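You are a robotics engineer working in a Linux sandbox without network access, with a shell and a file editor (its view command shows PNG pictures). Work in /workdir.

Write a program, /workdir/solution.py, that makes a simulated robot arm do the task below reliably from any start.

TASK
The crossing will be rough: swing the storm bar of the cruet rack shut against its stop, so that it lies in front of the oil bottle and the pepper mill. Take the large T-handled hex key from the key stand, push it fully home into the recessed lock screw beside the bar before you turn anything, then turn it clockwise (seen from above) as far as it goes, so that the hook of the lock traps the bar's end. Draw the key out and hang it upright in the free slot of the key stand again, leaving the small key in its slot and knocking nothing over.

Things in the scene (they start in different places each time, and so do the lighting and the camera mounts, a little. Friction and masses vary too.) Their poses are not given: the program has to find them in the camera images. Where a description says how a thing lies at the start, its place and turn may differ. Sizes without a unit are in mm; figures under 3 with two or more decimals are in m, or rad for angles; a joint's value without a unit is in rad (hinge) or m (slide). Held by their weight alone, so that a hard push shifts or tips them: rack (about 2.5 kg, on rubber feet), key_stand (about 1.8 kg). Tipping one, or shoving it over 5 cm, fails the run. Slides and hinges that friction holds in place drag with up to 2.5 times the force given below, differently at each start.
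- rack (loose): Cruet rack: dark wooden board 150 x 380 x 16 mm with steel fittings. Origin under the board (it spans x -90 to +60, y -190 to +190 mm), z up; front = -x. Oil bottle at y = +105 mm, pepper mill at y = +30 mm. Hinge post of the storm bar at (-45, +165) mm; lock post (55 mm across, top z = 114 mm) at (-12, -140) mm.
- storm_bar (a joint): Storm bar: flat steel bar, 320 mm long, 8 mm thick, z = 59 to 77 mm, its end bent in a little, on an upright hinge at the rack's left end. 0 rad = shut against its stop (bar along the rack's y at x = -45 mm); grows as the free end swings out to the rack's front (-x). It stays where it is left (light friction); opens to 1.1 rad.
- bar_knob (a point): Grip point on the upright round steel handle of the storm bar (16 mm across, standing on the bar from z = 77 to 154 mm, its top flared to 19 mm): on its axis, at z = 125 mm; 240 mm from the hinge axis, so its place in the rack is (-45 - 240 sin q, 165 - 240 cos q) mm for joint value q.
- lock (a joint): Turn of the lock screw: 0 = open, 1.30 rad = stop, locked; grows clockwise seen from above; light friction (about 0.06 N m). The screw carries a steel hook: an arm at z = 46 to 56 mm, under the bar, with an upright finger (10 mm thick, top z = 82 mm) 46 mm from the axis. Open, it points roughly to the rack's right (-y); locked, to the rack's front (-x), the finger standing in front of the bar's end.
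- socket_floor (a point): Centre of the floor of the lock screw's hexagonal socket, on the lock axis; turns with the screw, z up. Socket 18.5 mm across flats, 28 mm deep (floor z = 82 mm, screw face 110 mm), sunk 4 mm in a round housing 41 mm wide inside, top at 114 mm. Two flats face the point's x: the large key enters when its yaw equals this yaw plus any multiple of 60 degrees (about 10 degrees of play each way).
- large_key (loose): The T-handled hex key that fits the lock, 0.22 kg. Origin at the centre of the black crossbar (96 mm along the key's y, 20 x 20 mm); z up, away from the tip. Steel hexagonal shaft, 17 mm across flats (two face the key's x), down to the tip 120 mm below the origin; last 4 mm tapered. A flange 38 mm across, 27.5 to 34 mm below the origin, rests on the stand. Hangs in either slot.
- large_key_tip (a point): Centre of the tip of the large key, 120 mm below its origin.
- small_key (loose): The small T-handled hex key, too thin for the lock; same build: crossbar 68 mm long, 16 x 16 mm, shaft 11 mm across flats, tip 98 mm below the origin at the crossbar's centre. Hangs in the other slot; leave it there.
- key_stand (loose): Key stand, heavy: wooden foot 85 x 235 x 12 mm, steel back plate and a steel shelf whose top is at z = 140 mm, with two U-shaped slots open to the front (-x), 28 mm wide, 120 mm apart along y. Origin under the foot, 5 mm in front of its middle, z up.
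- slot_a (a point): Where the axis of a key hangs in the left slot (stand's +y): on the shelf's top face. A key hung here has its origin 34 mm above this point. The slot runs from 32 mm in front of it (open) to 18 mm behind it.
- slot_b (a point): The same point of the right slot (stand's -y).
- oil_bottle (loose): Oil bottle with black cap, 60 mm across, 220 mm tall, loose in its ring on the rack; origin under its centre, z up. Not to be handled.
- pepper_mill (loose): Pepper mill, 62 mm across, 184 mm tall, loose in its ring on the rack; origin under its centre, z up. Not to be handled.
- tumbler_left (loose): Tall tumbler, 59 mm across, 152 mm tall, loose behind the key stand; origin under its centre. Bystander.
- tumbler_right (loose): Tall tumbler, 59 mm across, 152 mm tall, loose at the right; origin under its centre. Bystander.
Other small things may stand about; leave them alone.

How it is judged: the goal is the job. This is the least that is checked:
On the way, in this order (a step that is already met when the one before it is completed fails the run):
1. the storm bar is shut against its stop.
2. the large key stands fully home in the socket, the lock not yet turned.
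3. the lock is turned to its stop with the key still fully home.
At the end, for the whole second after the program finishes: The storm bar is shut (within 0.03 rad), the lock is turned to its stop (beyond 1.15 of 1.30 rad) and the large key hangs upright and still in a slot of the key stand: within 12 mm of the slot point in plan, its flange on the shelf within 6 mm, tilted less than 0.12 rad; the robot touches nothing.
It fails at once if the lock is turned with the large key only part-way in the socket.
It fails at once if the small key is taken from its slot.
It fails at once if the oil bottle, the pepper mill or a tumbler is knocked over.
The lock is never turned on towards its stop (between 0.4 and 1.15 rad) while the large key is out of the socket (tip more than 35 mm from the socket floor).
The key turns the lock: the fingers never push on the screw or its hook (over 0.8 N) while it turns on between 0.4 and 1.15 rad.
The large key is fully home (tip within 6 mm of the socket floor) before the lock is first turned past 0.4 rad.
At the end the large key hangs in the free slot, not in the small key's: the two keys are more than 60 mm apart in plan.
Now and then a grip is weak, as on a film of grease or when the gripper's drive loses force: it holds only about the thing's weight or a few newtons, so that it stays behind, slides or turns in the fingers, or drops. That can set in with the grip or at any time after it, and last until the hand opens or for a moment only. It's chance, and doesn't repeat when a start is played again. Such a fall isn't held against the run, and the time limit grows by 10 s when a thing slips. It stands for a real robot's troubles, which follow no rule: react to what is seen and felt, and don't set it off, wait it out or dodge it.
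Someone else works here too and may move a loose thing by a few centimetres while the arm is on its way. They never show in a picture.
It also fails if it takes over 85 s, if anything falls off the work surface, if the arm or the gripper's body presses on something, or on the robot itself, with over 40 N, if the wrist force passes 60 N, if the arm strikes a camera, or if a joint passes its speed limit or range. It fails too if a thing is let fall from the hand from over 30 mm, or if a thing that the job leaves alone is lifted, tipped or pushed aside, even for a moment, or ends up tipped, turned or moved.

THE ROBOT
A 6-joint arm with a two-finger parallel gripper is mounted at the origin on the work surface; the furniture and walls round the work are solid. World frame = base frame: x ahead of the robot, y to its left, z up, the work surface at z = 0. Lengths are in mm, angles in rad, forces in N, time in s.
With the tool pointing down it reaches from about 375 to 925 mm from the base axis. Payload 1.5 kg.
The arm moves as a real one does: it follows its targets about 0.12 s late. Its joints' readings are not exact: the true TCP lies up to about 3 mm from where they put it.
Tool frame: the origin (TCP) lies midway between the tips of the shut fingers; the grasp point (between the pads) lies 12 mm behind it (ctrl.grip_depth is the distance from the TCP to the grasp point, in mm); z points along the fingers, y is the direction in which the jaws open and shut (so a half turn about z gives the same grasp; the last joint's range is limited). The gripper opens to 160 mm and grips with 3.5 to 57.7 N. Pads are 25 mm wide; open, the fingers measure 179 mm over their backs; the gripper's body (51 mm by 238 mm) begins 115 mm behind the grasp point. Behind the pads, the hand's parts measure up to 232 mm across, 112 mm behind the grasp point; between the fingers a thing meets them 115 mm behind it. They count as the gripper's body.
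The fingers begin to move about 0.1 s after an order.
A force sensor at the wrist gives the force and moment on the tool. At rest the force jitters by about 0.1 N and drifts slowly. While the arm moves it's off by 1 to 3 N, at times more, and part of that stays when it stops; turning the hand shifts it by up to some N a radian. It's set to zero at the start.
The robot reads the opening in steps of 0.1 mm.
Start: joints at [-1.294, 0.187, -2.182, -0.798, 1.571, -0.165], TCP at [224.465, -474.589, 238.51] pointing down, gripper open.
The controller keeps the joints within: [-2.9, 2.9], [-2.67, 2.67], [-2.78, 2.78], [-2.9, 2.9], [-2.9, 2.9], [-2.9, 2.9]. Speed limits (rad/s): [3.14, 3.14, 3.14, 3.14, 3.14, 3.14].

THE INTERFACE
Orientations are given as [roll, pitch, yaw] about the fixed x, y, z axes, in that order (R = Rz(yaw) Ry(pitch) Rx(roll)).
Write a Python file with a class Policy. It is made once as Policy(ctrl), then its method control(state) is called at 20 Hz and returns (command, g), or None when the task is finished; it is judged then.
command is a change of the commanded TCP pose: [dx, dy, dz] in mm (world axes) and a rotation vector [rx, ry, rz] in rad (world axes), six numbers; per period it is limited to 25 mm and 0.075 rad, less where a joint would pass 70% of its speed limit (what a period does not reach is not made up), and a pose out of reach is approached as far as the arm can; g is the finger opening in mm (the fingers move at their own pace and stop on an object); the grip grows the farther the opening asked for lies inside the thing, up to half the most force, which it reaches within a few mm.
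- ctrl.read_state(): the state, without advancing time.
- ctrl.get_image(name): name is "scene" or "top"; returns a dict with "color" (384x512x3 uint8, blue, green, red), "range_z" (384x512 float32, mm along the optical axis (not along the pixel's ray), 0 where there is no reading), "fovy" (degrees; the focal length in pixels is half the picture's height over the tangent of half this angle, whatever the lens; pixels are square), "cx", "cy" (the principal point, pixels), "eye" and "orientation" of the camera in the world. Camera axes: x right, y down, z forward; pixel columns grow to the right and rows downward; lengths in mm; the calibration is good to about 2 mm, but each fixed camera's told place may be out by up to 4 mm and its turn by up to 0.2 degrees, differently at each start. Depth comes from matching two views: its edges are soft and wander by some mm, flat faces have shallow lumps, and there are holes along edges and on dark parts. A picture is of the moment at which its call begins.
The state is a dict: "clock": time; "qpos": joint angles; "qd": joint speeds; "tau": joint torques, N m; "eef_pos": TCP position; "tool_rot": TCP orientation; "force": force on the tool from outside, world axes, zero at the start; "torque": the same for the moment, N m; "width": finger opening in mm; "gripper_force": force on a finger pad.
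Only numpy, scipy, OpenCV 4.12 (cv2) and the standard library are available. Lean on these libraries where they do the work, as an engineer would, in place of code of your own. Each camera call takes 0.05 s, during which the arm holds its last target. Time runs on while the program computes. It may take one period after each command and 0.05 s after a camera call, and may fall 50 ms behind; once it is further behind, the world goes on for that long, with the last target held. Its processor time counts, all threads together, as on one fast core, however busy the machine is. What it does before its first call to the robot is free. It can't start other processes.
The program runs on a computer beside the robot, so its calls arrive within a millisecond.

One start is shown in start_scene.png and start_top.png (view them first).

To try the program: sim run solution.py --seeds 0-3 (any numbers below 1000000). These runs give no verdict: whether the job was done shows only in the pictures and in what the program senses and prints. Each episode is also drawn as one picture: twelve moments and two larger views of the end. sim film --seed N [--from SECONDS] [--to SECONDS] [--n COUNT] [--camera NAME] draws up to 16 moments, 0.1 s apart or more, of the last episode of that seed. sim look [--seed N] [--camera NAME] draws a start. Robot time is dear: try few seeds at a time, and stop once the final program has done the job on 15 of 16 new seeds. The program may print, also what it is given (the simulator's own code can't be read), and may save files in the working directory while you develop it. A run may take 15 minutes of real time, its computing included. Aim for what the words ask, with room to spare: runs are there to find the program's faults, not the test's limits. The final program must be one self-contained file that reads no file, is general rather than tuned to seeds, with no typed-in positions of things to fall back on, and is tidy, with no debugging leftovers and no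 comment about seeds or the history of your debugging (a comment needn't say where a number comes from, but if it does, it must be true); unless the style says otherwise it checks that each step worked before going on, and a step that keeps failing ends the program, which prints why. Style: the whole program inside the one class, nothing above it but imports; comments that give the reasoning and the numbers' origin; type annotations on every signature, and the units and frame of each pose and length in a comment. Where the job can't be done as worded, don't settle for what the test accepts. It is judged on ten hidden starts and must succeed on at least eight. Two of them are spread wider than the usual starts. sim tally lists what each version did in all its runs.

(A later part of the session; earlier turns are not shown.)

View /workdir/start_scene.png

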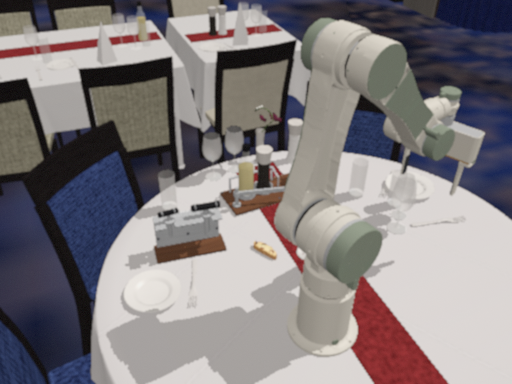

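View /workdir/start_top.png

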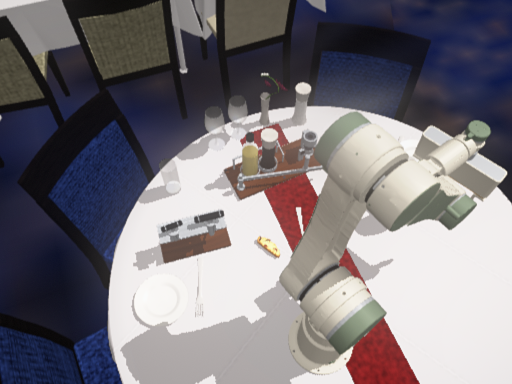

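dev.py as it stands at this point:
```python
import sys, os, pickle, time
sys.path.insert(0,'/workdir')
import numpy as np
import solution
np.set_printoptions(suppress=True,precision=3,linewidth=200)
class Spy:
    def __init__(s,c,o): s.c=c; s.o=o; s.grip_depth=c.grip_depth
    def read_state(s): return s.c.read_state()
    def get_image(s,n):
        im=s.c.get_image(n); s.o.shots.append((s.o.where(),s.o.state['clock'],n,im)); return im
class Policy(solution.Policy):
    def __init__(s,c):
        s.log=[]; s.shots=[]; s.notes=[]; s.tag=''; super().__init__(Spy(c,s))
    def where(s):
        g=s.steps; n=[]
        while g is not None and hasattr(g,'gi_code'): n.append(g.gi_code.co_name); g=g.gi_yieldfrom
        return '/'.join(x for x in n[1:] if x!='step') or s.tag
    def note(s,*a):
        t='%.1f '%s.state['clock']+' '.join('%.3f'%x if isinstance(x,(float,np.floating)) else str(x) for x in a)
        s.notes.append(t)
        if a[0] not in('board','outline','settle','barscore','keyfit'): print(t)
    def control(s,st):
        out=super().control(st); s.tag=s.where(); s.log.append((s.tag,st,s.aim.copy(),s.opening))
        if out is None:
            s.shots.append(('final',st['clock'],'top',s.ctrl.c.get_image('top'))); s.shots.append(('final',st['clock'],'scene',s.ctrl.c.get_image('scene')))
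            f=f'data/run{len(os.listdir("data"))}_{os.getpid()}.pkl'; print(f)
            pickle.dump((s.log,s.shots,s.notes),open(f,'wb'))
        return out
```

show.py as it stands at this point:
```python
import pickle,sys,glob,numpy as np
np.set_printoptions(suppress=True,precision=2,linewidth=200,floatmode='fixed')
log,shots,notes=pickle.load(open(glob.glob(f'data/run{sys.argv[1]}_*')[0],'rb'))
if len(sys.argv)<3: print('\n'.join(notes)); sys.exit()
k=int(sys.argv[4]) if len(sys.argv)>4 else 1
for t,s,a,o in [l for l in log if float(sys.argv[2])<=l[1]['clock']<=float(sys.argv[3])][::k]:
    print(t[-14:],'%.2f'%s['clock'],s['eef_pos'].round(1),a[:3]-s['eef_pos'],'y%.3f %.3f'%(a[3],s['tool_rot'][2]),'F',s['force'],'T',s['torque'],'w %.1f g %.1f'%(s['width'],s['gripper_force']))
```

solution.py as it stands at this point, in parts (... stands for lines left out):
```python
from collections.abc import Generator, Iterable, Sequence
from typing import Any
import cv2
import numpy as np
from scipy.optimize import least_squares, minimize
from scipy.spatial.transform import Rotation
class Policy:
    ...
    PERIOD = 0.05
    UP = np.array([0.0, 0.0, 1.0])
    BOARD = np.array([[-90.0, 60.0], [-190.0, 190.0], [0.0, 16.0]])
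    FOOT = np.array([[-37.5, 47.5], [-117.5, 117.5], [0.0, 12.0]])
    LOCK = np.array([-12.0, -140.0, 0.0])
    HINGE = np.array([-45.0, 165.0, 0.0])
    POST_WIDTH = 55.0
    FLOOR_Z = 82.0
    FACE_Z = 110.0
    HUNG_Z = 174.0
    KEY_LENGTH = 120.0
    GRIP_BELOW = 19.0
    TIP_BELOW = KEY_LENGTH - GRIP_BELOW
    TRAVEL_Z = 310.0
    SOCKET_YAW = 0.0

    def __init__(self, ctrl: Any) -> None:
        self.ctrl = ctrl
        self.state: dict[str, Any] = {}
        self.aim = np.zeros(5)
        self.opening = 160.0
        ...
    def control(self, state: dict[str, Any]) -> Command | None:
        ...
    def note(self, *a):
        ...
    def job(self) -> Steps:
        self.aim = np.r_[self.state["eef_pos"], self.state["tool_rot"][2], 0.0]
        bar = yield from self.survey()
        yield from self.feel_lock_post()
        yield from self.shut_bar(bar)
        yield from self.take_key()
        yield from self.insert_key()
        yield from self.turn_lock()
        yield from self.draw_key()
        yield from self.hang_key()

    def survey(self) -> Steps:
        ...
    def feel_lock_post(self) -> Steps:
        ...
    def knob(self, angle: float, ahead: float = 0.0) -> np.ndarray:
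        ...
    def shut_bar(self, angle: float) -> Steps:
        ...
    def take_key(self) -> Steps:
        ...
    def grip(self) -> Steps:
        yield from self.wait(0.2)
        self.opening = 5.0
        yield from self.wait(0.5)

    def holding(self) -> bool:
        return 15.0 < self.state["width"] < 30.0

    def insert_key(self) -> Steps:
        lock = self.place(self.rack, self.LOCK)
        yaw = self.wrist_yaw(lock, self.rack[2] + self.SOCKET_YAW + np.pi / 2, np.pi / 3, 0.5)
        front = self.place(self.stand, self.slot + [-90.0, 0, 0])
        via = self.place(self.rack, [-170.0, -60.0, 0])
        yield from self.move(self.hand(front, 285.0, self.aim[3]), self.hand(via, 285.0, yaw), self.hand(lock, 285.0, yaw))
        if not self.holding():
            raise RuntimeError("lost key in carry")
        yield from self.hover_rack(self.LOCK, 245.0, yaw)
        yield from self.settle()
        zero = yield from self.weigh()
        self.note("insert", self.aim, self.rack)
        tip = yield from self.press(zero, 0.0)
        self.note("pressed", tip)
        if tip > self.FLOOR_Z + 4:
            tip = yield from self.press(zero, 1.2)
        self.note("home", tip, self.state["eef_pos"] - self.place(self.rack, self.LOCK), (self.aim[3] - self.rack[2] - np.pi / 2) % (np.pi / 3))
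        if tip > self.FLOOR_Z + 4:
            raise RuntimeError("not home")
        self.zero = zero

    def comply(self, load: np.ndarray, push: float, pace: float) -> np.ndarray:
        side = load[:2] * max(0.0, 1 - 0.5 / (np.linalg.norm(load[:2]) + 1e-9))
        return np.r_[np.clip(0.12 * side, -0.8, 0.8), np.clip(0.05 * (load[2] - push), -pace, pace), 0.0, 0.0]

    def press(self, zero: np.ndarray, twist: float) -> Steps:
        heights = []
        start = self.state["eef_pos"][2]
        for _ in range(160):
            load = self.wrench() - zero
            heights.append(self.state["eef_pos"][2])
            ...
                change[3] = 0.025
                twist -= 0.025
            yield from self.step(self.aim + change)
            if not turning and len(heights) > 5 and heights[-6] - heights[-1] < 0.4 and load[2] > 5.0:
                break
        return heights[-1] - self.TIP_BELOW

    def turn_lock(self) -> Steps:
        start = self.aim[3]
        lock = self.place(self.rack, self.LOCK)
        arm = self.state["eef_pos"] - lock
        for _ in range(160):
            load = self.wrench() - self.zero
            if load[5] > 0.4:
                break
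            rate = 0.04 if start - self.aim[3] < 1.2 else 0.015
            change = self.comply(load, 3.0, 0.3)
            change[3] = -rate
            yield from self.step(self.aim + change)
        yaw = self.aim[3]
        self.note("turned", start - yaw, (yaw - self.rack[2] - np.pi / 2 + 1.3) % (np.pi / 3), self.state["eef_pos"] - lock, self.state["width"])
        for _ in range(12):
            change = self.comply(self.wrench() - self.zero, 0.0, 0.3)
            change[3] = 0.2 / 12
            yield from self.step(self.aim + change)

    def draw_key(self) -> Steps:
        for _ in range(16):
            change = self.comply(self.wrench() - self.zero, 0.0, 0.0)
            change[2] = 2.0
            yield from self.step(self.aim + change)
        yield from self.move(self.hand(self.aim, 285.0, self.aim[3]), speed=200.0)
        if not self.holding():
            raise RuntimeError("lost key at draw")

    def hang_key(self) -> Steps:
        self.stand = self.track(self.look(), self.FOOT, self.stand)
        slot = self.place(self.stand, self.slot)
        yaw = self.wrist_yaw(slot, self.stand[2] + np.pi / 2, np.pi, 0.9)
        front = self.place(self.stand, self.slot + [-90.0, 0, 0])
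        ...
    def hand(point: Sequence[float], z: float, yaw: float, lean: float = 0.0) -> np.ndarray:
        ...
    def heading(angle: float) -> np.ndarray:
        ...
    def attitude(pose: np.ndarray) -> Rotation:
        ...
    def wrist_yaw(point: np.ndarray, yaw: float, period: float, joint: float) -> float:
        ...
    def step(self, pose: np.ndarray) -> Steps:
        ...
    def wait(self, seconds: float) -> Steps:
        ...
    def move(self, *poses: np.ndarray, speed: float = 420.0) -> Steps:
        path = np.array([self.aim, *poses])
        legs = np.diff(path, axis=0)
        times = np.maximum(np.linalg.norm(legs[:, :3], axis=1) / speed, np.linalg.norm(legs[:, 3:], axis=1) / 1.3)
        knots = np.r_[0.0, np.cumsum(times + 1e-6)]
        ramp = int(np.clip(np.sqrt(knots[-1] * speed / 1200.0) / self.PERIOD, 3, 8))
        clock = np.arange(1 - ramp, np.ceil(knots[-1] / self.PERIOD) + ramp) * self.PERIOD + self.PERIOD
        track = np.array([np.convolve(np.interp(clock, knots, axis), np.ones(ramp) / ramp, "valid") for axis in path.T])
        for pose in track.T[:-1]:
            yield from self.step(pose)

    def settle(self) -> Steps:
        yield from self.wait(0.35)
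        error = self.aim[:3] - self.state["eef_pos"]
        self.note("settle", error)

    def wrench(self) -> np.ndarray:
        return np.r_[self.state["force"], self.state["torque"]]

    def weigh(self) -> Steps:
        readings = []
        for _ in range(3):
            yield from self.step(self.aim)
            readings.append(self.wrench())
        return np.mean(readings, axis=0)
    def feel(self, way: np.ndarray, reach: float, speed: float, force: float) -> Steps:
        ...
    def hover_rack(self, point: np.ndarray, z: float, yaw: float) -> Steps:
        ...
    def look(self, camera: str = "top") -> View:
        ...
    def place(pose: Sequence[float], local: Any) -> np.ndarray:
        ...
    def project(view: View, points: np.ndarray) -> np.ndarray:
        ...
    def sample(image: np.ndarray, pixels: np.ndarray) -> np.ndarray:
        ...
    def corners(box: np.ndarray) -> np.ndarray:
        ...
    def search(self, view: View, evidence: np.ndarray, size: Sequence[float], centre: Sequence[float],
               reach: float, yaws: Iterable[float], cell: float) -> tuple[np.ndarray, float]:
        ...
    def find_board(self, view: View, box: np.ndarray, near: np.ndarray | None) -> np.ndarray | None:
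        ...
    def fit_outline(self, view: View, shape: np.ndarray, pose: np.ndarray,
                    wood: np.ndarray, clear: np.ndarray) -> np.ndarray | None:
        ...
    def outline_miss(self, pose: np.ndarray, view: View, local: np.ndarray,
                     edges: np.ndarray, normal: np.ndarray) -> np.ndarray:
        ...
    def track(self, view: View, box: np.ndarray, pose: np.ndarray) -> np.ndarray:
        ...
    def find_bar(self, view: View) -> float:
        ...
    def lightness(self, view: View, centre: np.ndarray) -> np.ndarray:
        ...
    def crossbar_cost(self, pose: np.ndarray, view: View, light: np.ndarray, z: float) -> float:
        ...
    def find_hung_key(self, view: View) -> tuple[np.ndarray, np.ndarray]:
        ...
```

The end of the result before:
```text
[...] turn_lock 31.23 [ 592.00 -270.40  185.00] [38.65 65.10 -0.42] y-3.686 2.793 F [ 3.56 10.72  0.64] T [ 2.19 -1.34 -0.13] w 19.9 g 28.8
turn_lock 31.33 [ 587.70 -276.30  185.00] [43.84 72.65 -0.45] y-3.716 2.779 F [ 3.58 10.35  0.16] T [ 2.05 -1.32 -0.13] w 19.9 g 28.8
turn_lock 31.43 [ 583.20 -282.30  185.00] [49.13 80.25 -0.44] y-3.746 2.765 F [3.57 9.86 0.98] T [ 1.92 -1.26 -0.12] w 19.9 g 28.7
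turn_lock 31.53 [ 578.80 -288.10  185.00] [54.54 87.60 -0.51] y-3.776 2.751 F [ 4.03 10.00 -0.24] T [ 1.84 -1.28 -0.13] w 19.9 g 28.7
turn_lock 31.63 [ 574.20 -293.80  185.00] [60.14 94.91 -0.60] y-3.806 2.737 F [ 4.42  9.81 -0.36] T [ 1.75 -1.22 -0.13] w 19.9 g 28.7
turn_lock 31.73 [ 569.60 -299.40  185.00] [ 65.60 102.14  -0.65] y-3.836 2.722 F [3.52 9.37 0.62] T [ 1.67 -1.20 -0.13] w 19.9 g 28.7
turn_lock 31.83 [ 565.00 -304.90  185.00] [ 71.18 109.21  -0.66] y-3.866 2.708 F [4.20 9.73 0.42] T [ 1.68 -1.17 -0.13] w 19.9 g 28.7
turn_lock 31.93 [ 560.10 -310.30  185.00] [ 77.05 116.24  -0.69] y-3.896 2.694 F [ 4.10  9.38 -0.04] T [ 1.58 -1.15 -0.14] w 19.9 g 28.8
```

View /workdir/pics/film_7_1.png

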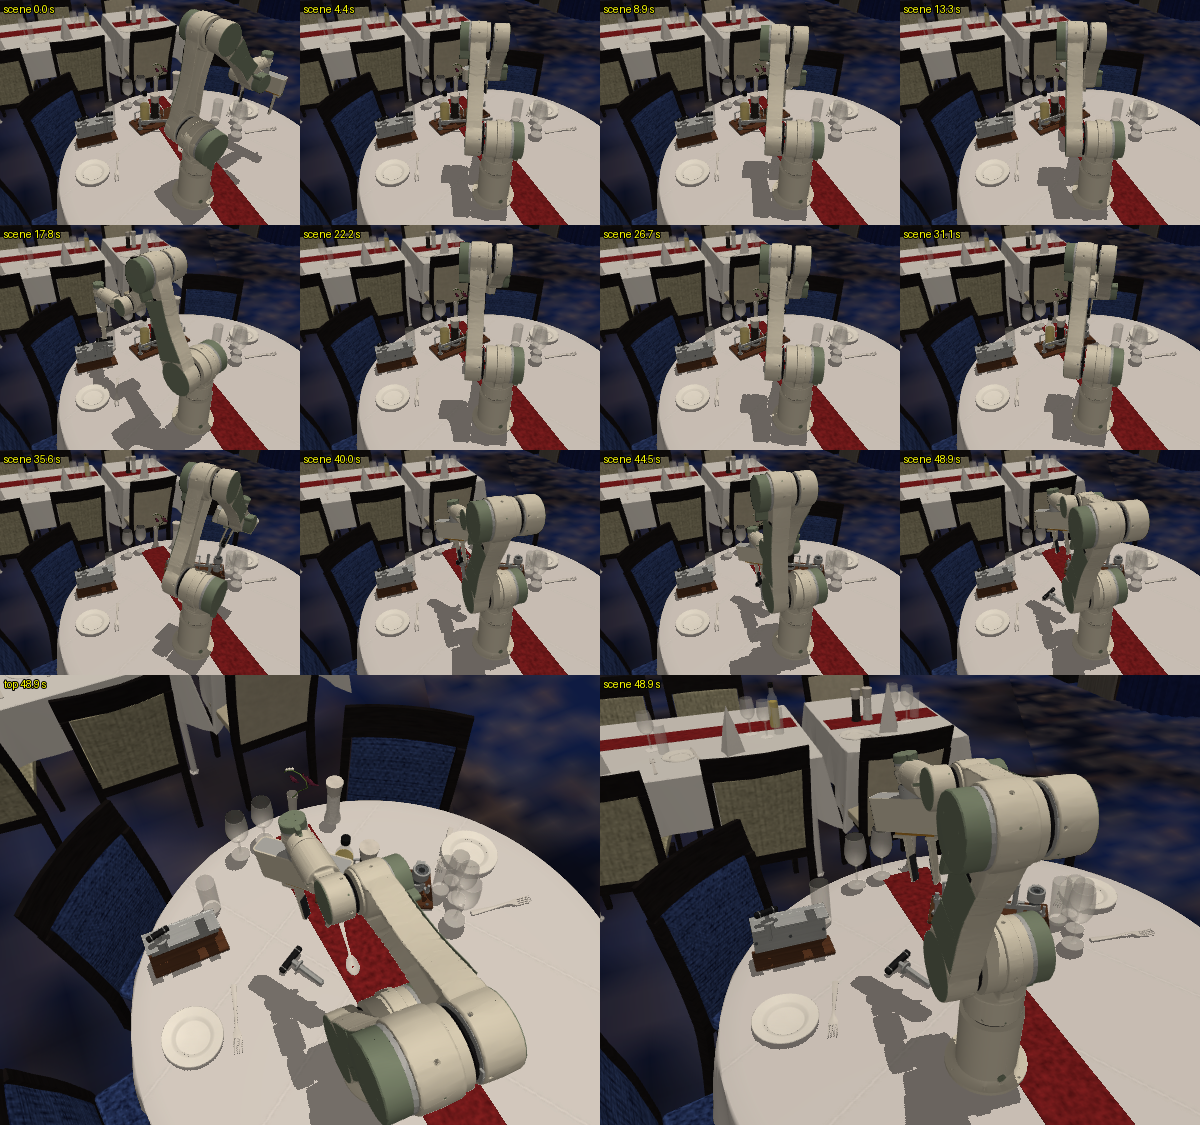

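```bash
cd /workdir; python3 - <<'E'
import re
s=open('solution.py').read()
def sub(name,new):
    global s
    m=re.search(r'    def %s\(.*?(?=\n    def |\n    @static|\n    # ----)'%name,s,re.S); s=s[:m.start()]+new.strip('\n')+'\n'+s[m.end():]
s=s.replace("SOCKET_YAW = 0.0","SOCKET_YAW = -0.11")
sub('settle','''
    def settle(self) -> Steps:
        yield from self.wait(0.25)
        for _ in range(8):
            turn = self.attitude(self.aim) * Rotation.from_euler("xyz", self.state["tool_rot"]).inv()
            error = np.r_[self.aim[:3] - self.state["eef_pos"], turn.as_rotvec()]
            yield 0.15 * error, self.opening
        self.note("settle", error)
''')
sub('insert_key','''
    def insert_key(self) -> Steps:
        lock = self.place(self.rack, self.LOCK)
        yaw = self.wrist_yaw(lock, self.rack[2] + self.SOCKET_YAW + np.pi / 2, np.pi / 3, 0.3)
        front = self.place(self.stand, self.slot + [-90.0, 0, 0])
        via = self.place(self.rack, [-170.0, -60.0, 0])
        yield from self.move(self.hand(front, 285.0, self.aim[3]), self.hand(via, 285.0, yaw), self.hand(lock, 285.0, yaw))
        if not self.holding():
            raise RuntimeError("lost key in carry")
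        yield from self.hover_rack(self.LOCK, 245.0, yaw)
        lock, yaw = self.place(self.rack, self.LOCK), self.aim[3]
        for along, across in ((0, 0), (5, 0), (-5, 0), (0, 5), (0, -5), (9, 0), (-9, 0)):
            spot = self.place([lock[0], lock[1], yaw], [along, across, 0])
            yield from self.move(self.hand(spot, self.aim[2], yaw))
            yield from self.settle()
            self.zero = yield from self.weigh()
            tip = yield from self.press(0.0)
            self.note("pressed", along, across, tip)
            if self.FLOOR_Z + 4 < tip < self.FACE_Z - 1.5:
                tip = yield from self.press(1.2)
            if tip < self.FLOOR_Z + 4:
                self.note("home", tip, self.place([0, 0, -self.aim[3]], self.state["eef_pos"] - lock)[:2], self.aim[3] - yaw)
                return
            yield from self.move(self.hand(self.aim, tip + self.TIP_BELOW + 9.0, self.aim[3]))
        raise RuntimeError("not home")
''')
sub('press','''
    def press(self, twist: float) -> Steps:
        heights = []
        start = self.state["eef_pos"][2]
        for _ in range(160):
            load = self.wrench() - self.zero
            heights.append(self.state["eef_pos"][2])
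            change = self.comply(load, 7.0, 1.0)
            if load[2] < 2.0:
                change[2] = -1.0 if not twist else -0.7
            turning = twist > 0 and heights[-1] > start - 2.0 and load[5] > -0.2
            if turning:
                change[3] = 0.025
                twist -= 0.025
            yield from self.step(self.aim + change)
            if not turning and len(heights) > 5 and heights[-6] - heights[-1] < 0.4 and load[2] > 5.0:
                break
        return heights[-1] - self.TIP_BELOW
''')
sub('turn_lock','''
    def turn_lock(self) -> Steps:
        start = self.aim[3]
        lock = self.place(self.rack, self.LOCK)
        drag = []
        while True:
            load = self.wrench() - self.zero
            turned = start - self.hand_yaw()
            if 0.5 < turned < 1.1:
                drag.append(load[5])
            if load[5] > (np.median(drag) + 0.07 if turned > 1.1 else 0.23):
                break
            if start - self.aim[3] > 1.9:
                raise RuntimeError("no stop")
            change = self.comply(load, 3.0, 0.3)
            change[3] = -0.04 if start - self.aim[3] < 1.25 else -0.0125
            change[:3] += change[3] * np.cross(self.UP, self.state["eef_pos"] - lock)
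            yield from self.step(self.aim + change)
        yaw = self.hand_yaw()
        self.note("turned", turned, np.median(drag), (yaw - self.rack[2] - np.pi / 2 + 1.3 + 0.21 + 0.5) % (np.pi / 3) - 0.5, self.state["eef_pos"] - lock, self.state["width"])
        for _ in range(12):
            change = self.comply(self.wrench() - self.zero, 0.0, 0.3)
            change[3] = 0.25 / 12
            yield from self.step(self.aim + change)

    def hand_yaw(self) -> float:
        return self.aim[3] + (self.state["tool_rot"][2] - self.aim[3] + np.pi) % (2 * np.pi) - np.pi
''')
s=s.replace("np.linalg.norm(legs[:, 3:], axis=1) / 1.3","np.linalg.norm(legs[:, 3:], axis=1) / 1.15")
open('solution.py','w').write(s)
E
sim run dev.py --seeds 0-3
```

```text
seed 0: ran (21.42 s, 0.17 s of it while the program computed)
  peaks (forces smoothed over 0.04 s; joint_speed as a share of its limit): {'wrist_N': 15.04, 'joint_speed': 0.38}
  printed:
    1.1 survey [ 670.365 -137.559   -0.198] [463.117 215.051  -0.198] 0.397
    10.0 shift [-2.613  4.321  0.   ]
    13.9 bar True 0.529
    16.6 key [468.648 279.287  -0.241] [-3. 60.  0.] [460.504 219.373  -0.198]
    Stopped at 20.0 s: lost key at lift
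    data/run7_1456.pkl
seed 1: ran (41.27 s, 0.17 s of it while the program computed)
  peaks (forces smoothed over 0.04 s; joint_speed as a share of its limit): {'wrist_N': 12.2, 'joint_speed': 0.65}
  printed:
    1.1 survey [610.482 -77.348   0.18 ] [549.727 344.215  -0.031] 0.491
    10.1 shift [ 3.746 -2.931  0.   ]
    14.2 bar True 0.523
    16.7 key [548.558 281.057  -0.153] [ -3. -60.   0.] [553.473 341.284  -0.031]
    27.1 pressed 0 0 80.838
    27.1 home 80.838 [ 0.605 -0.832] 0.000
    29.7 turned 1.502 0.136 -0.102 [ -2.055  -0.694 181.954] 19.775
    38.5 hung [549.421 281.897 154.002] [  0.785   0.492 154.002]
    39.8 end [ -3. -60.   0.] [549.97  282.977  -0.021]
    data/run8_1451.pkl
seed 2: ran (40.21 s, 0.16 s of it while the program computed)
  peaks (forces smoothed over 0.04 s; joint_speed as a share of its limit): {'wrist_N': 16.47, 'joint_speed': 0.65}
  printed:
    1.1 survey [629.784 -76.513  -0.165] [541.623 297.593   0.061] 0.548
    9.7 shift [-5.448  2.056  0.   ]
    14.1 bar True -0.230
    16.5 key [539.923 240.402  -0.113] [ -3. -60.   0.] [536.175 299.648   0.061]
    26.5 pressed 0 0 82.782
    26.5 home 82.782 [1.751 0.073] 0.000
    29.0 turned 1.477 0.149 -0.077 [ -2.421  -1.039 184.033] 19.888
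    37.4 hung [537.724 239.654 156.258] [  0.88    0.077 156.258]
    38.7 end [ -3. -60.   0.] [537.317 241.082   0.056]
    data/run10_1452.pkl
seed 3: ran (45.28 s, 0.17 s of it while the program computed)
  peaks (forces smoothed over 0.04 s; joint_speed as a share of its limit): {'wrist_N': 14.68, 'joint_speed': 0.54}
  printed:
    1.1 survey [625.845 -89.086   0.033] [531.324 254.91    0.28 ] 0.441
    10.2 shift [-2.053  5.476  0.   ]
    14.2 bar True 0.182
    16.8 key [509.044 318.498   0.186] [-3. 60.  0.] [529.271 260.387   0.28 ]
    25.7 pressed 0 0 108.591
    27.7 pressed 5 0 108.870
    31.2 pressed -5 0 80.963
    31.2 home 80.963 [-2.742 -2.711] 0.000
    33.7 turned 1.477 0.112 -0.077 [ -1.301   3.992 182.113] 19.888
    42.5 hung [510.574 317.863 154.079] [  0.77    0.642 154.079]
    43.8 end [-3. 60.  0.] [511.305 317.147   0.301]
    data/run9_1454.pkl
seed 0 drawn, picture: /workdir/pics/film_11_0.png
seed 1 drawn, picture: /workdir/pics/film_11_1.png
seed 2 drawn, picture: /workdir/pics/film_11_2.png
seed 3 drawn, picture: /workdir/pics/film_11_3.png
4 run
```

```bash
cd /workdir; python3 show.py 7 18.2 20.1; python3 show.py 9 23.6 31.3 3;  python3 show.py 9 | grep -E "settle|score|outline"; sim film --seed 0 --from 18.5 --to 21.4 --n 12 --camera scene
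```

View /workdir/pics/film_11_3.png

```text
take_key/move 18.23 [467.60 279.20 177.60] [  1.02   0.08 -16.63] y-1.812 -1.811 F [ 0.24 -1.05 -0.22] T [ 0.00 -0.02  0.01] w 56.0 g 0.0
take_key/move 18.27 [467.60 279.20 171.40] [  1.04   0.12 -13.95] y-1.812 -1.811 F [ 0.85 -0.40 -0.02] T [ 0.01 -0.03 -0.00] w 56.0 g 0.0
take_key/move 18.32 [467.50 279.10 165.40] [ 1.13  0.18 -9.93] y-1.812 -1.811 F [ 1.04 -0.31  0.40] T [ 0.01 -0.04  0.01] w 56.0 g 0.0
take_key/move 18.38 [467.10 278.90 159.90] [ 1.55  0.37 -4.87] y-1.812 -1.811 F [0.97 0.16 0.06] T [-0.00 -0.03 -0.01] w 56.0 g 0.0
_key/grip/wait 18.43 [466.60 278.70 155.50] [ 2.03  0.58 -0.52] y-1.812 -1.811 F [ 0.23 -0.08 -0.62] T [ 0.02 -0.01 -0.00] w 56.0 g 0.0
_key/grip/wait 18.48 [466.40 278.60 153.00] [2.24 0.66 2.00] y-1.812 -1.811 F [ 0.77 -0.30 -1.25] T [ 0.00 -0.02  0.00] w 56.0 g 0.0
_key/grip/wait 18.52 [466.70 278.80 152.50] [1.92 0.50 2.54] y-1.812 -1.811 F [ 0.54 -0.42 -0.48] T [ 0.00 -0.02 -0.00] w 56.0 g 0.0
_key/grip/wait 18.57 [467.50 279.20 153.20] [1.14 0.14 1.80] y-1.812 -1.811 F [ 0.52 -0.20  0.45] T [ 0.00 -0.02  0.01] w 56.0 g 0.0
_key/grip/wait 18.62 [468.10 279.40 153.80] [ 0.56 -0.15  1.19] y-1.812 -1.811 F [0.74 0.20 0.02] T [ 0.03 -0.05  0.00] w 56.0 g 0.0
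_key/grip/wait 18.68 [467.90 279.30 153.70] [0.77 0.01 1.27] y-1.812 -1.811 F [ 0.50 -0.33 -0.43] T [-0.01 -0.01  0.01] w 56.0 g 0.0
_key/grip/wait 18.73 [467.90 279.40 153.90] [ 0.72 -0.10  1.10] y-1.812 -1.811 F [ 0.23 -0.02 -0.37] T [ 0.02  0.02 -0.01] w 56.0 g 0.0
_key/grip/wait 18.77 [468.20 279.40 154.20] [ 0.47 -0.14  0.80] y-1.812 -1.811 F [ 0.67 -0.14  0.06] T [ 0.01 -0.04  0.01] w 51.6 g 0.0
_key/grip/wait 18.82 [468.10 279.40 154.20] [ 0.59 -0.10  0.85] y-1.812 -1.811 F [ 0.57 -0.10 -0.29] T [-0.01 -0.01 -0.01] w 43.5 g 0.0
_key/grip/wait 18.88 [468.00 279.40 154.10] [ 0.65 -0.13  0.87] y-1.812 -1.811 F [ 0.54 -0.16 -0.37] T [ 0.01 -0.03  0.00] w 34.0 g 0.0
_key/grip/wait 18.93 [468.00 279.40 154.20] [ 0.60 -0.10  0.83] y-1.812 -1.811 F [ 0.74 -0.34 -0.09] T [ 0.01 -0.03  0.01] w 24.1 g 0.0
_key/grip/wait 18.98 [468.10 279.30 154.20] [ 0.57 -0.05  0.82] y-1.812 -1.811 F [ 0.58 -0.72  0.23] T [-0.04 -0.01 -0.01] w 19.8 g 28.8
_key/grip/wait 19.02 [468.10 279.30 154.20] [ 0.59 -0.05  0.82] y-1.812 -1.811 F [ 0.93 -0.66  0.10] T [-0.05 -0.06 -0.01] w 19.8 g 28.8
_key/grip/wait 19.07 [468.10 279.30 154.20] [ 0.59 -0.05  0.83] y-1.812 -1.811 F [ 1.03 -0.73  0.32] T [-0.03 -0.07 -0.02] w 19.8 g 28.8
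take_key/move 19.12 [468.00 279.30 154.20] [ 0.60 -0.05  2.49] y-1.812 -1.811 F [ 1.12 -0.60  0.45] T [-0.01 -0.07 -0.01] w 19.8 g 28.8
take_key/move 19.18 [468.00 279.30 154.20] [ 0.64 -0.04  5.84] y-1.812 -1.811 F [ 1.02 -0.21  0.30] T [-0.01 -0.10 -0.00] w 19.9 g 17.0
take_key/move 19.23 [467.70 279.20 154.20] [ 0.93  0.04 10.82] y-1.812 -1.811 F [ 1.46  0.13 -0.77] T [ 0.08 -0.15  0.00] w 19.9 g 15.4
take_key/move 19.27 [466.40 278.60 154.40] [ 2.24  0.65 17.24] y-1.812 -1.811 F [ 0.66 -0.32 -2.44] T [-0.01 -0.10  0.01] w 19.9 g 15.3
take_key/move 19.32 [465.00 278.20 156.10] [ 3.65  1.13 23.85] y-1.812 -1.811 F [ 0.09 -0.61 -3.52] T [-0.01  0.02 -0.02] w 19.9 g 15.3
take_key/move 19.38 [464.80 278.10 160.60] [ 3.83  1.19 29.38] y-1.812 -1.811 F [-0.00 -0.48 -3.57] T [0.01 0.02 0.00] w 19.9 g 15.3
take_key/move 19.43 [465.30 278.30 167.40] [ 3.31  0.99 32.58] y-1.812 -1.811 F [ 0.76 -0.06 -2.61] T [ 0.03 -0.03  0.01] w 19.9 g 15.3
take_key/move 19.48 [465.60 278.40 175.60] [ 3.08  0.87 34.38] y-1.812 -1.811 F [ 0.16 -0.35 -2.68] T [ 0.03 -0.01 -0.01] w 19.9 g 15.3
take_key/move 19.52 [465.90 278.40 185.30] [ 2.74  0.89 34.75] y-1.812 -1.811 F [ 0.69 -1.63 -0.90] T [-0.09 -0.05  0.00] w 15.0 g 0.0
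take_key/move 19.57 [466.70 278.90 196.20] [ 1.90  0.40 33.83] y-1.812 -1.811 F [ 1.28 -0.66  0.23] T [-0.03 -0.07 -0.01] w 8.5 g 0.0
take_key/move 19.62 [467.20 279.10 206.90] [ 1.43  0.16 33.11] y-1.812 -1.811 F [0.80 0.23 0.15] T [-0.02 -0.05 -0.01] w 6.2 g 0.0
take_key/move 19.68 [467.20 279.10 217.10] [ 1.40  0.18 32.87] y-1.812 -1.811 F [ 0.49 -0.20 -0.62] T [ 0.01 -0.03  0.01] w 5.4 g 0.0
take_key/move 19.73 [467.10 279.10 227.10] [ 1.56  0.19 31.18] y-1.812 -1.811 F [ 0.13 -0.11  0.07] T [-0.00 -0.03  0.00] w 5.2 g 0.0
take_key/move 19.77 [467.00 279.00 237.10] [ 1.67  0.26 27.90] y-1.812 -1.811 F [ 0.62 -0.31 -0.13] T [ 0.01 -0.00 -0.01] w 5.1 g 0.0
take_key/move 19.82 [467.10 279.10 247.00] [ 1.52  0.18 22.96] y-1.812 -1.811 F [ 0.18 -0.57 -0.24] T [ 0.01 -0.02  0.01] w 5.0 g 0.0
take_key/move 19.88 [467.60 279.40 256.30] [ 1.04 -0.07 17.03] y-1.812 -1.811 F [-0.09 -0.70  0.30] T [ 0.02 -0.01 -0.00] w 5.0 g 0.0
take_key/move 19.93 [468.00 279.50 263.90] [ 0.65 -0.18 11.06] y-1.812 -1.811 F [ 0.49 -0.49  1.41] T [-0.01 -0.02  0.00] w 5.0 g 0.0
take_key/move 19.98 [468.10 279.50 269.50] [ 0.59 -0.23  5.45] y-1.812 -1.811 F [ 0.71 -0.72  1.07] T [-0.01 -0.00 -0.00] w 5.0 g 0.0
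take_key/move 20.02 [468.00 279.50 273.20] [ 0.67 -0.19  1.77] y-1.812 -1.811 F [ 0.63 -0.33  0.99] T [ 0.00 -0.03  0.01] w 5.0 g 0.0
sert_key/press 23.62 [ 616.20 -224.00  244.20] [ 0.28  0.03 -1.18] y-0.601 -0.601 F [ 0.16  0.15 -2.82] T [0.02 0.01 0.01] w 19.9 g 28.6
sert_key/press 23.77 [ 616.50 -224.30  243.10] [-0.11  0.37 -3.09] y-0.601 -0.601 F [-0.02 -0.02 -2.18] T [ 0.02 -0.02  0.01] w 19.9 g 28.6
sert_key/press 23.93 [ 616.00 -224.10  239.20] [ 0.41  0.21 -2.24] y-0.601 -0.601 F [-0.29  0.58 -2.60] T [0.03 0.01 0.00] w 19.9 g 28.6
sert_key/press 24.07 [ 616.10 -224.20  236.30] [ 0.37  0.26 -2.25] y-0.601 -0.601 F [ 0.24  0.19 -2.85] T [ 0.01  0.01 -0.00] w 19.9 g 28.6
sert_key/press 24.23 [ 616.10 -224.20  233.30] [ 0.33  0.25 -2.35] y-0.601 -0.601 F [-0.47  0.11 -2.63] T [ 0.02  0.01 -0.00] w 19.9 g 28.6
sert_key/press 24.38 [ 616.10 -224.20  230.30] [ 0.35  0.24 -2.33] y-0.601 -0.601 F [ 0.10  0.13 -2.61] T [ 0.02  0.01 -0.01] w 19.9 g 28.6
sert_key/press 24.52 [ 616.10 -224.20  227.30] [ 0.34  0.25 -2.35] y-0.601 -0.601 F [-0.08 -0.09 -2.50] T [ 0.02  0.02 -0.01] w 19.9 g 28.6
sert_key/press 24.68 [ 616.10 -224.20  224.30] [ 0.33  0.25 -2.35] y-0.601 -0.601 F [ 0.26 -0.05 -2.62] T [0.01 0.01 0.00] w 19.9 g 28.6
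sert_key/press 24.82 [ 616.10 -224.20  221.30] [ 0.34  0.25 -2.35] y-0.601 -0.601 F [-0.02  0.24 -2.93] T [0.01 0.00 0.01] w 19.9 g 28.6
sert_key/press 24.98 [ 616.10 -224.20  218.40] [ 0.33  0.25 -2.35] y-0.601 -0.601 F [ 0.01  0.42 -2.64] T [ 0.01  0.03 -0.00] w 19.9 g 28.6
sert_key/press 25.12 [ 616.10 -224.20  215.30] [ 0.33  0.25 -2.35] y-0.601 -0.601 F [-0.19  0.38 -2.92] T [0.03 0.03 0.01] w 19.9 g 28.6
sert_key/press 25.27 [ 616.10 -224.20  212.40] [ 0.33  0.25 -2.35] y-0.601 -0.601 F [ 0.13  0.13 -2.65] T [ 0.00  0.01 -0.01] w 19.9 g 28.6
sert_key/press 25.43 [ 616.40 -224.40  209.70] [-0.05  0.47 -1.90] y-0.601 -0.601 F [-1.19  0.49  1.09] T [0.12 0.26 0.00] w 19.9 g 28.6
sert_key/press 25.57 [ 617.70 -225.10  209.60] [-1.75  1.32 -1.65] y-0.601 -0.601 F [-2.14  0.81  6.55] T [0.27 0.57 0.00] w 19.9 g 28.6
nsert_key/move 25.73 [ 617.70 -225.10  209.60] [-2.07  1.39  2.15] y-0.601 -0.601 F [-2.12  0.77  7.64] T [0.25 0.57 0.00] w 19.9 g 28.6
nsert_key/move 25.88 [ 615.60 -224.10  210.00] [ 1.68 -0.64  8.62] y-0.601 -0.601 F [ 0.30 -0.33 -0.84] T [-0.05 -0.13  0.00] w 19.9 g 28.6
ey/settle/wait 26.02 [ 616.40 -224.30  216.70] [ 4.12 -2.49  1.88] y-0.601 -0.601 F [ 0.03  0.51 -1.90] T [ 0.04 -0.02  0.01] w 19.9 g 28.6
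ey/settle/wait 26.18 [ 620.50 -227.30  218.50] [0.04 0.55 0.05] y-0.601 -0.602 F [ 0.66 -0.02 -2.35] T [-0.03 -0.02 -0.00] w 19.9 g 28.6
ert_key/settle 26.32 [ 619.90 -226.90  217.40] [0.61 0.19 1.22] y-0.601 -0.601 F [-0.08  0.09 -2.73] T [0.00 0.02 0.01] w 19.9 g 28.6
ert_key/settle 26.48 [ 619.80 -226.80  217.10] [0.77 0.08 1.44] y-0.601 -0.601 F [-0.38  0.39 -2.99] T [ 0.02  0.05 -0.01] w 19.9 g 28.6
ert_key/settle 26.62 [ 620.00 -226.90  217.60] [0.59 0.16 1.04] y-0.601 -0.601 F [-0.17  0.14 -3.12] T [0.03 0.02 0.00] w 19.9 g 28.6
sert_key/weigh 26.77 [ 620.40 -227.20  218.60] [ 0.16  0.42 -0.02] y-0.601 -0.601 F [ 0.06 -0.09 -2.82] T [0.02 0.01 0.00] w 19.9 g 28.6
sert_key/press 26.93 [ 620.60 -227.30  219.00] [-0.06  0.58 -3.38] y-0.601 -0.601 F [-0.24  0.09 -3.02] T [0.02 0.03 0.00] w 19.9 g 28.6
sert_key/press 27.07 [ 622.00 -227.70  218.50] [-1.48  0.92 -5.93] y-0.601 -0.601 F [-0.18 -0.32 -2.06] T [ 0.01  0.00 -0.00] w 19.9 g 28.6
sert_key/press 27.23 [ 620.90 -226.90  213.50] [-0.30  0.10 -3.93] y-0.601 -0.600 F [-0.13  0.20 -2.91] T [ 0.01  0.05 -0.01] w 19.9 g 28.6
sert_key/press 27.38 [ 621.10 -226.90  210.50] [-0.53  0.15 -3.96] y-0.601 -0.600 F [-0.17 -0.04 -2.42] T [ 0.02  0.02 -0.01] w 19.9 g 28.6
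sert_key/press 27.52 [ 622.60 -227.80  209.90] [-2.30  1.14 -3.53] y-0.601 -0.600 F [-1.17  0.41  4.60] T [ 0.14  0.33 -0.00] w 19.9 g 28.6
sert_key/press 27.68 [ 622.70 -227.80  209.90] [-2.84  1.45 -3.10] y-0.601 -0.600 F [-1.72  0.68  7.01] T [ 0.19  0.46 -0.01] w 19.9 g 28.6
nsert_key/move 27.82 [ 622.20 -227.50  209.90] [-2.30  1.13  8.95] y-0.601 -0.600 F [ 0.36 -0.41  4.41] T [-0.01 -0.05 -0.01] w 19.9 g 28.6
nsert_key/move 27.98 [ 618.00 -225.20  214.60] [-5.66  4.08  4.27] y-0.601 -0.600 F [ 0.28 -0.45 -4.07] T [ 0.05  0.02 -0.01] w 19.9 g 28.6
ey/settle/wait 28.12 [ 614.30 -222.00  220.50] [-1.98  0.86 -1.65] y-0.601 -0.599 F [-0.64  0.25 -2.46] T [ 0.10  0.11 -0.01] w 19.9 g 28.6
ert_key/settle 28.27 [ 611.80 -220.70  218.70] [ 0.51 -0.45  0.13] y-0.601 -0.600 F [-0.16 -0.41 -2.95] T [-0.01  0.02  0.00] w 19.9 g 28.6
ert_key/settle 28.43 [ 612.20 -220.80  219.10] [ 0.12 -0.29 -0.22] y-0.601 -0.600 F [-0.03  0.04 -2.95] T [ 0.02  0.06 -0.00] w 19.9 g 28.6
ert_key/settle 28.57 [ 612.70 -221.00  219.40] [-0.40 -0.11 -0.55] y-0.601 -0.600 F [ 0.26  0.14 -2.72] T [0.02 0.02 0.02] w 19.9 g 28.6
sert_key/weigh 28.73 [ 612.80 -221.00  219.20] [-0.46 -0.13 -0.30] y-0.601 -0.600 F [-0.06  0.25 -2.66] T [ 0.03  0.01 -0.00] w 19.9 g 28.6
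sert_key/press 28.88 [ 612.80 -220.90  219.10] [-0.48 -0.20 -2.19] y-0.601 -0.600 F [ 0.07  0.25 -2.77] T [ 0.04  0.00 -0.00] w 19.9 g 28.6
sert_key/press 29.02 [ 613.50 -221.60  218.20] [-1.16  0.54 -4.31] y-0.601 -0.601 F [ 0.40  0.08 -2.40] T [ 0.00 -0.01  0.01] w 19.9 g 28.6
sert_key/press 29.18 [ 612.80 -221.50  214.30] [-0.45  0.38 -3.40] y-0.601 -0.601 F [-0.21  0.19 -3.08] T [ 0.03  0.05 -0.01] w 19.9 g 28.6
sert_key/press 29.32 [ 612.70 -221.50  211.20] [-0.35  0.41 -3.30] y-0.601 -0.601 F [-0.33  0.02 -2.32] T [0.01 0.04 0.00] w 19.9 g 28.6
sert_key/press 29.48 [ 612.60 -221.80  208.40] [-0.31  0.73 -3.50] y-0.601 -0.601 F [-0.30 -0.25 -2.19] T [-0.13  0.11  0.00] w 19.9 g 28.6
sert_key/press 29.62 [ 612.60 -222.60  205.70] [-0.46  1.23 -3.03] y-0.601 -0.601 F [-1.25 -1.15  0.48] T [-0.40  0.41  0.01] w 19.9 g 28.6
sert_key/press 29.77 [ 612.80 -223.00  204.30] [-1.24  1.31 -2.61] y-0.601 -0.602 F [-1.23 -1.27 -1.24] T [-0.51  0.52  0.00] w 19.9 g 28.5
sert_key/press 29.93 [ 611.70 -222.50  201.80] [-0.18  0.07 -3.15] y-0.601 -0.601 F [ 0.04 -2.26 -1.49] T [-0.67  0.15  0.01] w 19.9 g 28.7
sert_key/press 30.07 [ 611.60 -222.70  198.80] [-0.26 -0.24 -3.15] y-0.601 -0.601 F [-0.37 -1.68 -2.24] T [-0.57  0.10 -0.01] w 19.9 g 28.7
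sert_key/press 30.23 [ 611.60 -222.90  195.70] [-0.32 -0.49 -3.04] y-0.601 -0.601 F [-0.25 -1.43 -2.28] T [-0.42  0.07  0.01] w 19.9 g 28.7
sert_key/press 30.38 [ 611.60 -223.10  192.80] [-0.39 -0.58 -3.08] y-0.601 -0.601 F [-0.06 -0.88 -2.57] T [-0.27  0.09  0.01] w 19.9 g 28.7
sert_key/press 30.52 [ 611.70 -223.30  189.80] [-0.44 -0.57 -3.12] y-0.601 -0.601 F [-0.42 -0.39 -2.86] T [-0.13  0.08  0.00] w 19.9 g 28.7
sert_key/press 30.68 [ 611.70 -223.60  186.90] [-0.46 -0.36 -3.17] y-0.601 -0.601 F [-0.12  0.12 -2.47] T [ 0.02  0.01 -0.01] w 19.9 g 28.7
sert_key/press 30.82 [ 611.60 -223.90  184.00] [-0.40 -0.00 -3.28] y-0.601 -0.601 F [-0.07  0.20 -2.17] T [ 0.01  0.03 -0.01] w 19.9 g 28.7
sert_key/press 30.98 [ 612.40 -224.50  182.10] [-1.42  0.68 -2.58] y-0.601 -0.601 F [-1.51  1.11  3.29] T [ 0.31  0.51 -0.01] w 19.9 g 28.7
sert_key/press 31.12 [ 612.90 -224.70  182.00] [-2.84  1.44 -1.96] y-0.601 -0.601 F [-3.31  2.00  8.11] T [0.57 1.06 0.01] w 19.9 g 28.7
turn_lock 31.27 [ 612.30 -224.40  182.00] [-3.03  1.86 -1.14] y-0.681 -0.601 F [-1.85  1.13  6.73] T [0.35 0.59 0.03] w 19.9 g 28.7
1.1 outline [625.845 -89.086   0.033] 141 0.230 [0.29  0.323 0.002]
1.1 outline [531.324 254.91    0.28 ] 105 0.175 [0.256 0.365 0.003]
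1.1 barscore 0.471
3.5 outline [625.679 -89.455   0.032] 84 0.160 [0.745 0.327 0.006]
4.3 outline [625.915 -89.432   0.033] 85 0.157 [0.659 0.326 0.005]
11.3 outline [623.457 -83.994   0.031] 82 0.153 [0.782 0.325 0.006]
15.1 outline [529.267 260.397   0.28 ] 105 0.170 [0.255 0.367 0.003]
16.8 outline [529.406 260.449   0.279] 105 0.151 [0.25  0.369 0.003]
18.1 settle [-0.143  0.824 -0.45   0.    -0.     0.   ]
22.5 outline [624.167 -83.9     0.035] 86 0.145 [0.66  0.332 0.005]
23.4 settle [ 1.207 -0.869  1.919 -0.    -0.003 -0.001]
26.7 settle [ 0.591  0.156  1.037 -0.001 -0.002  0.001]
28.7 settle [-0.431 -0.021 -0.489  0.001  0.001 -0.   ]
35.6 outline [529.271 260.337   0.28 ] 104 0.163 [0.254 0.357 0.003]
37.8 outline [529.409 260.318   0.279] 102 0.145 [0.246 0.349 0.003]
38.7 settle [-0.464  0.269 -0.512  0.     0.001  0.   ]
picture: /workdir/pics/part_0_0.png
```

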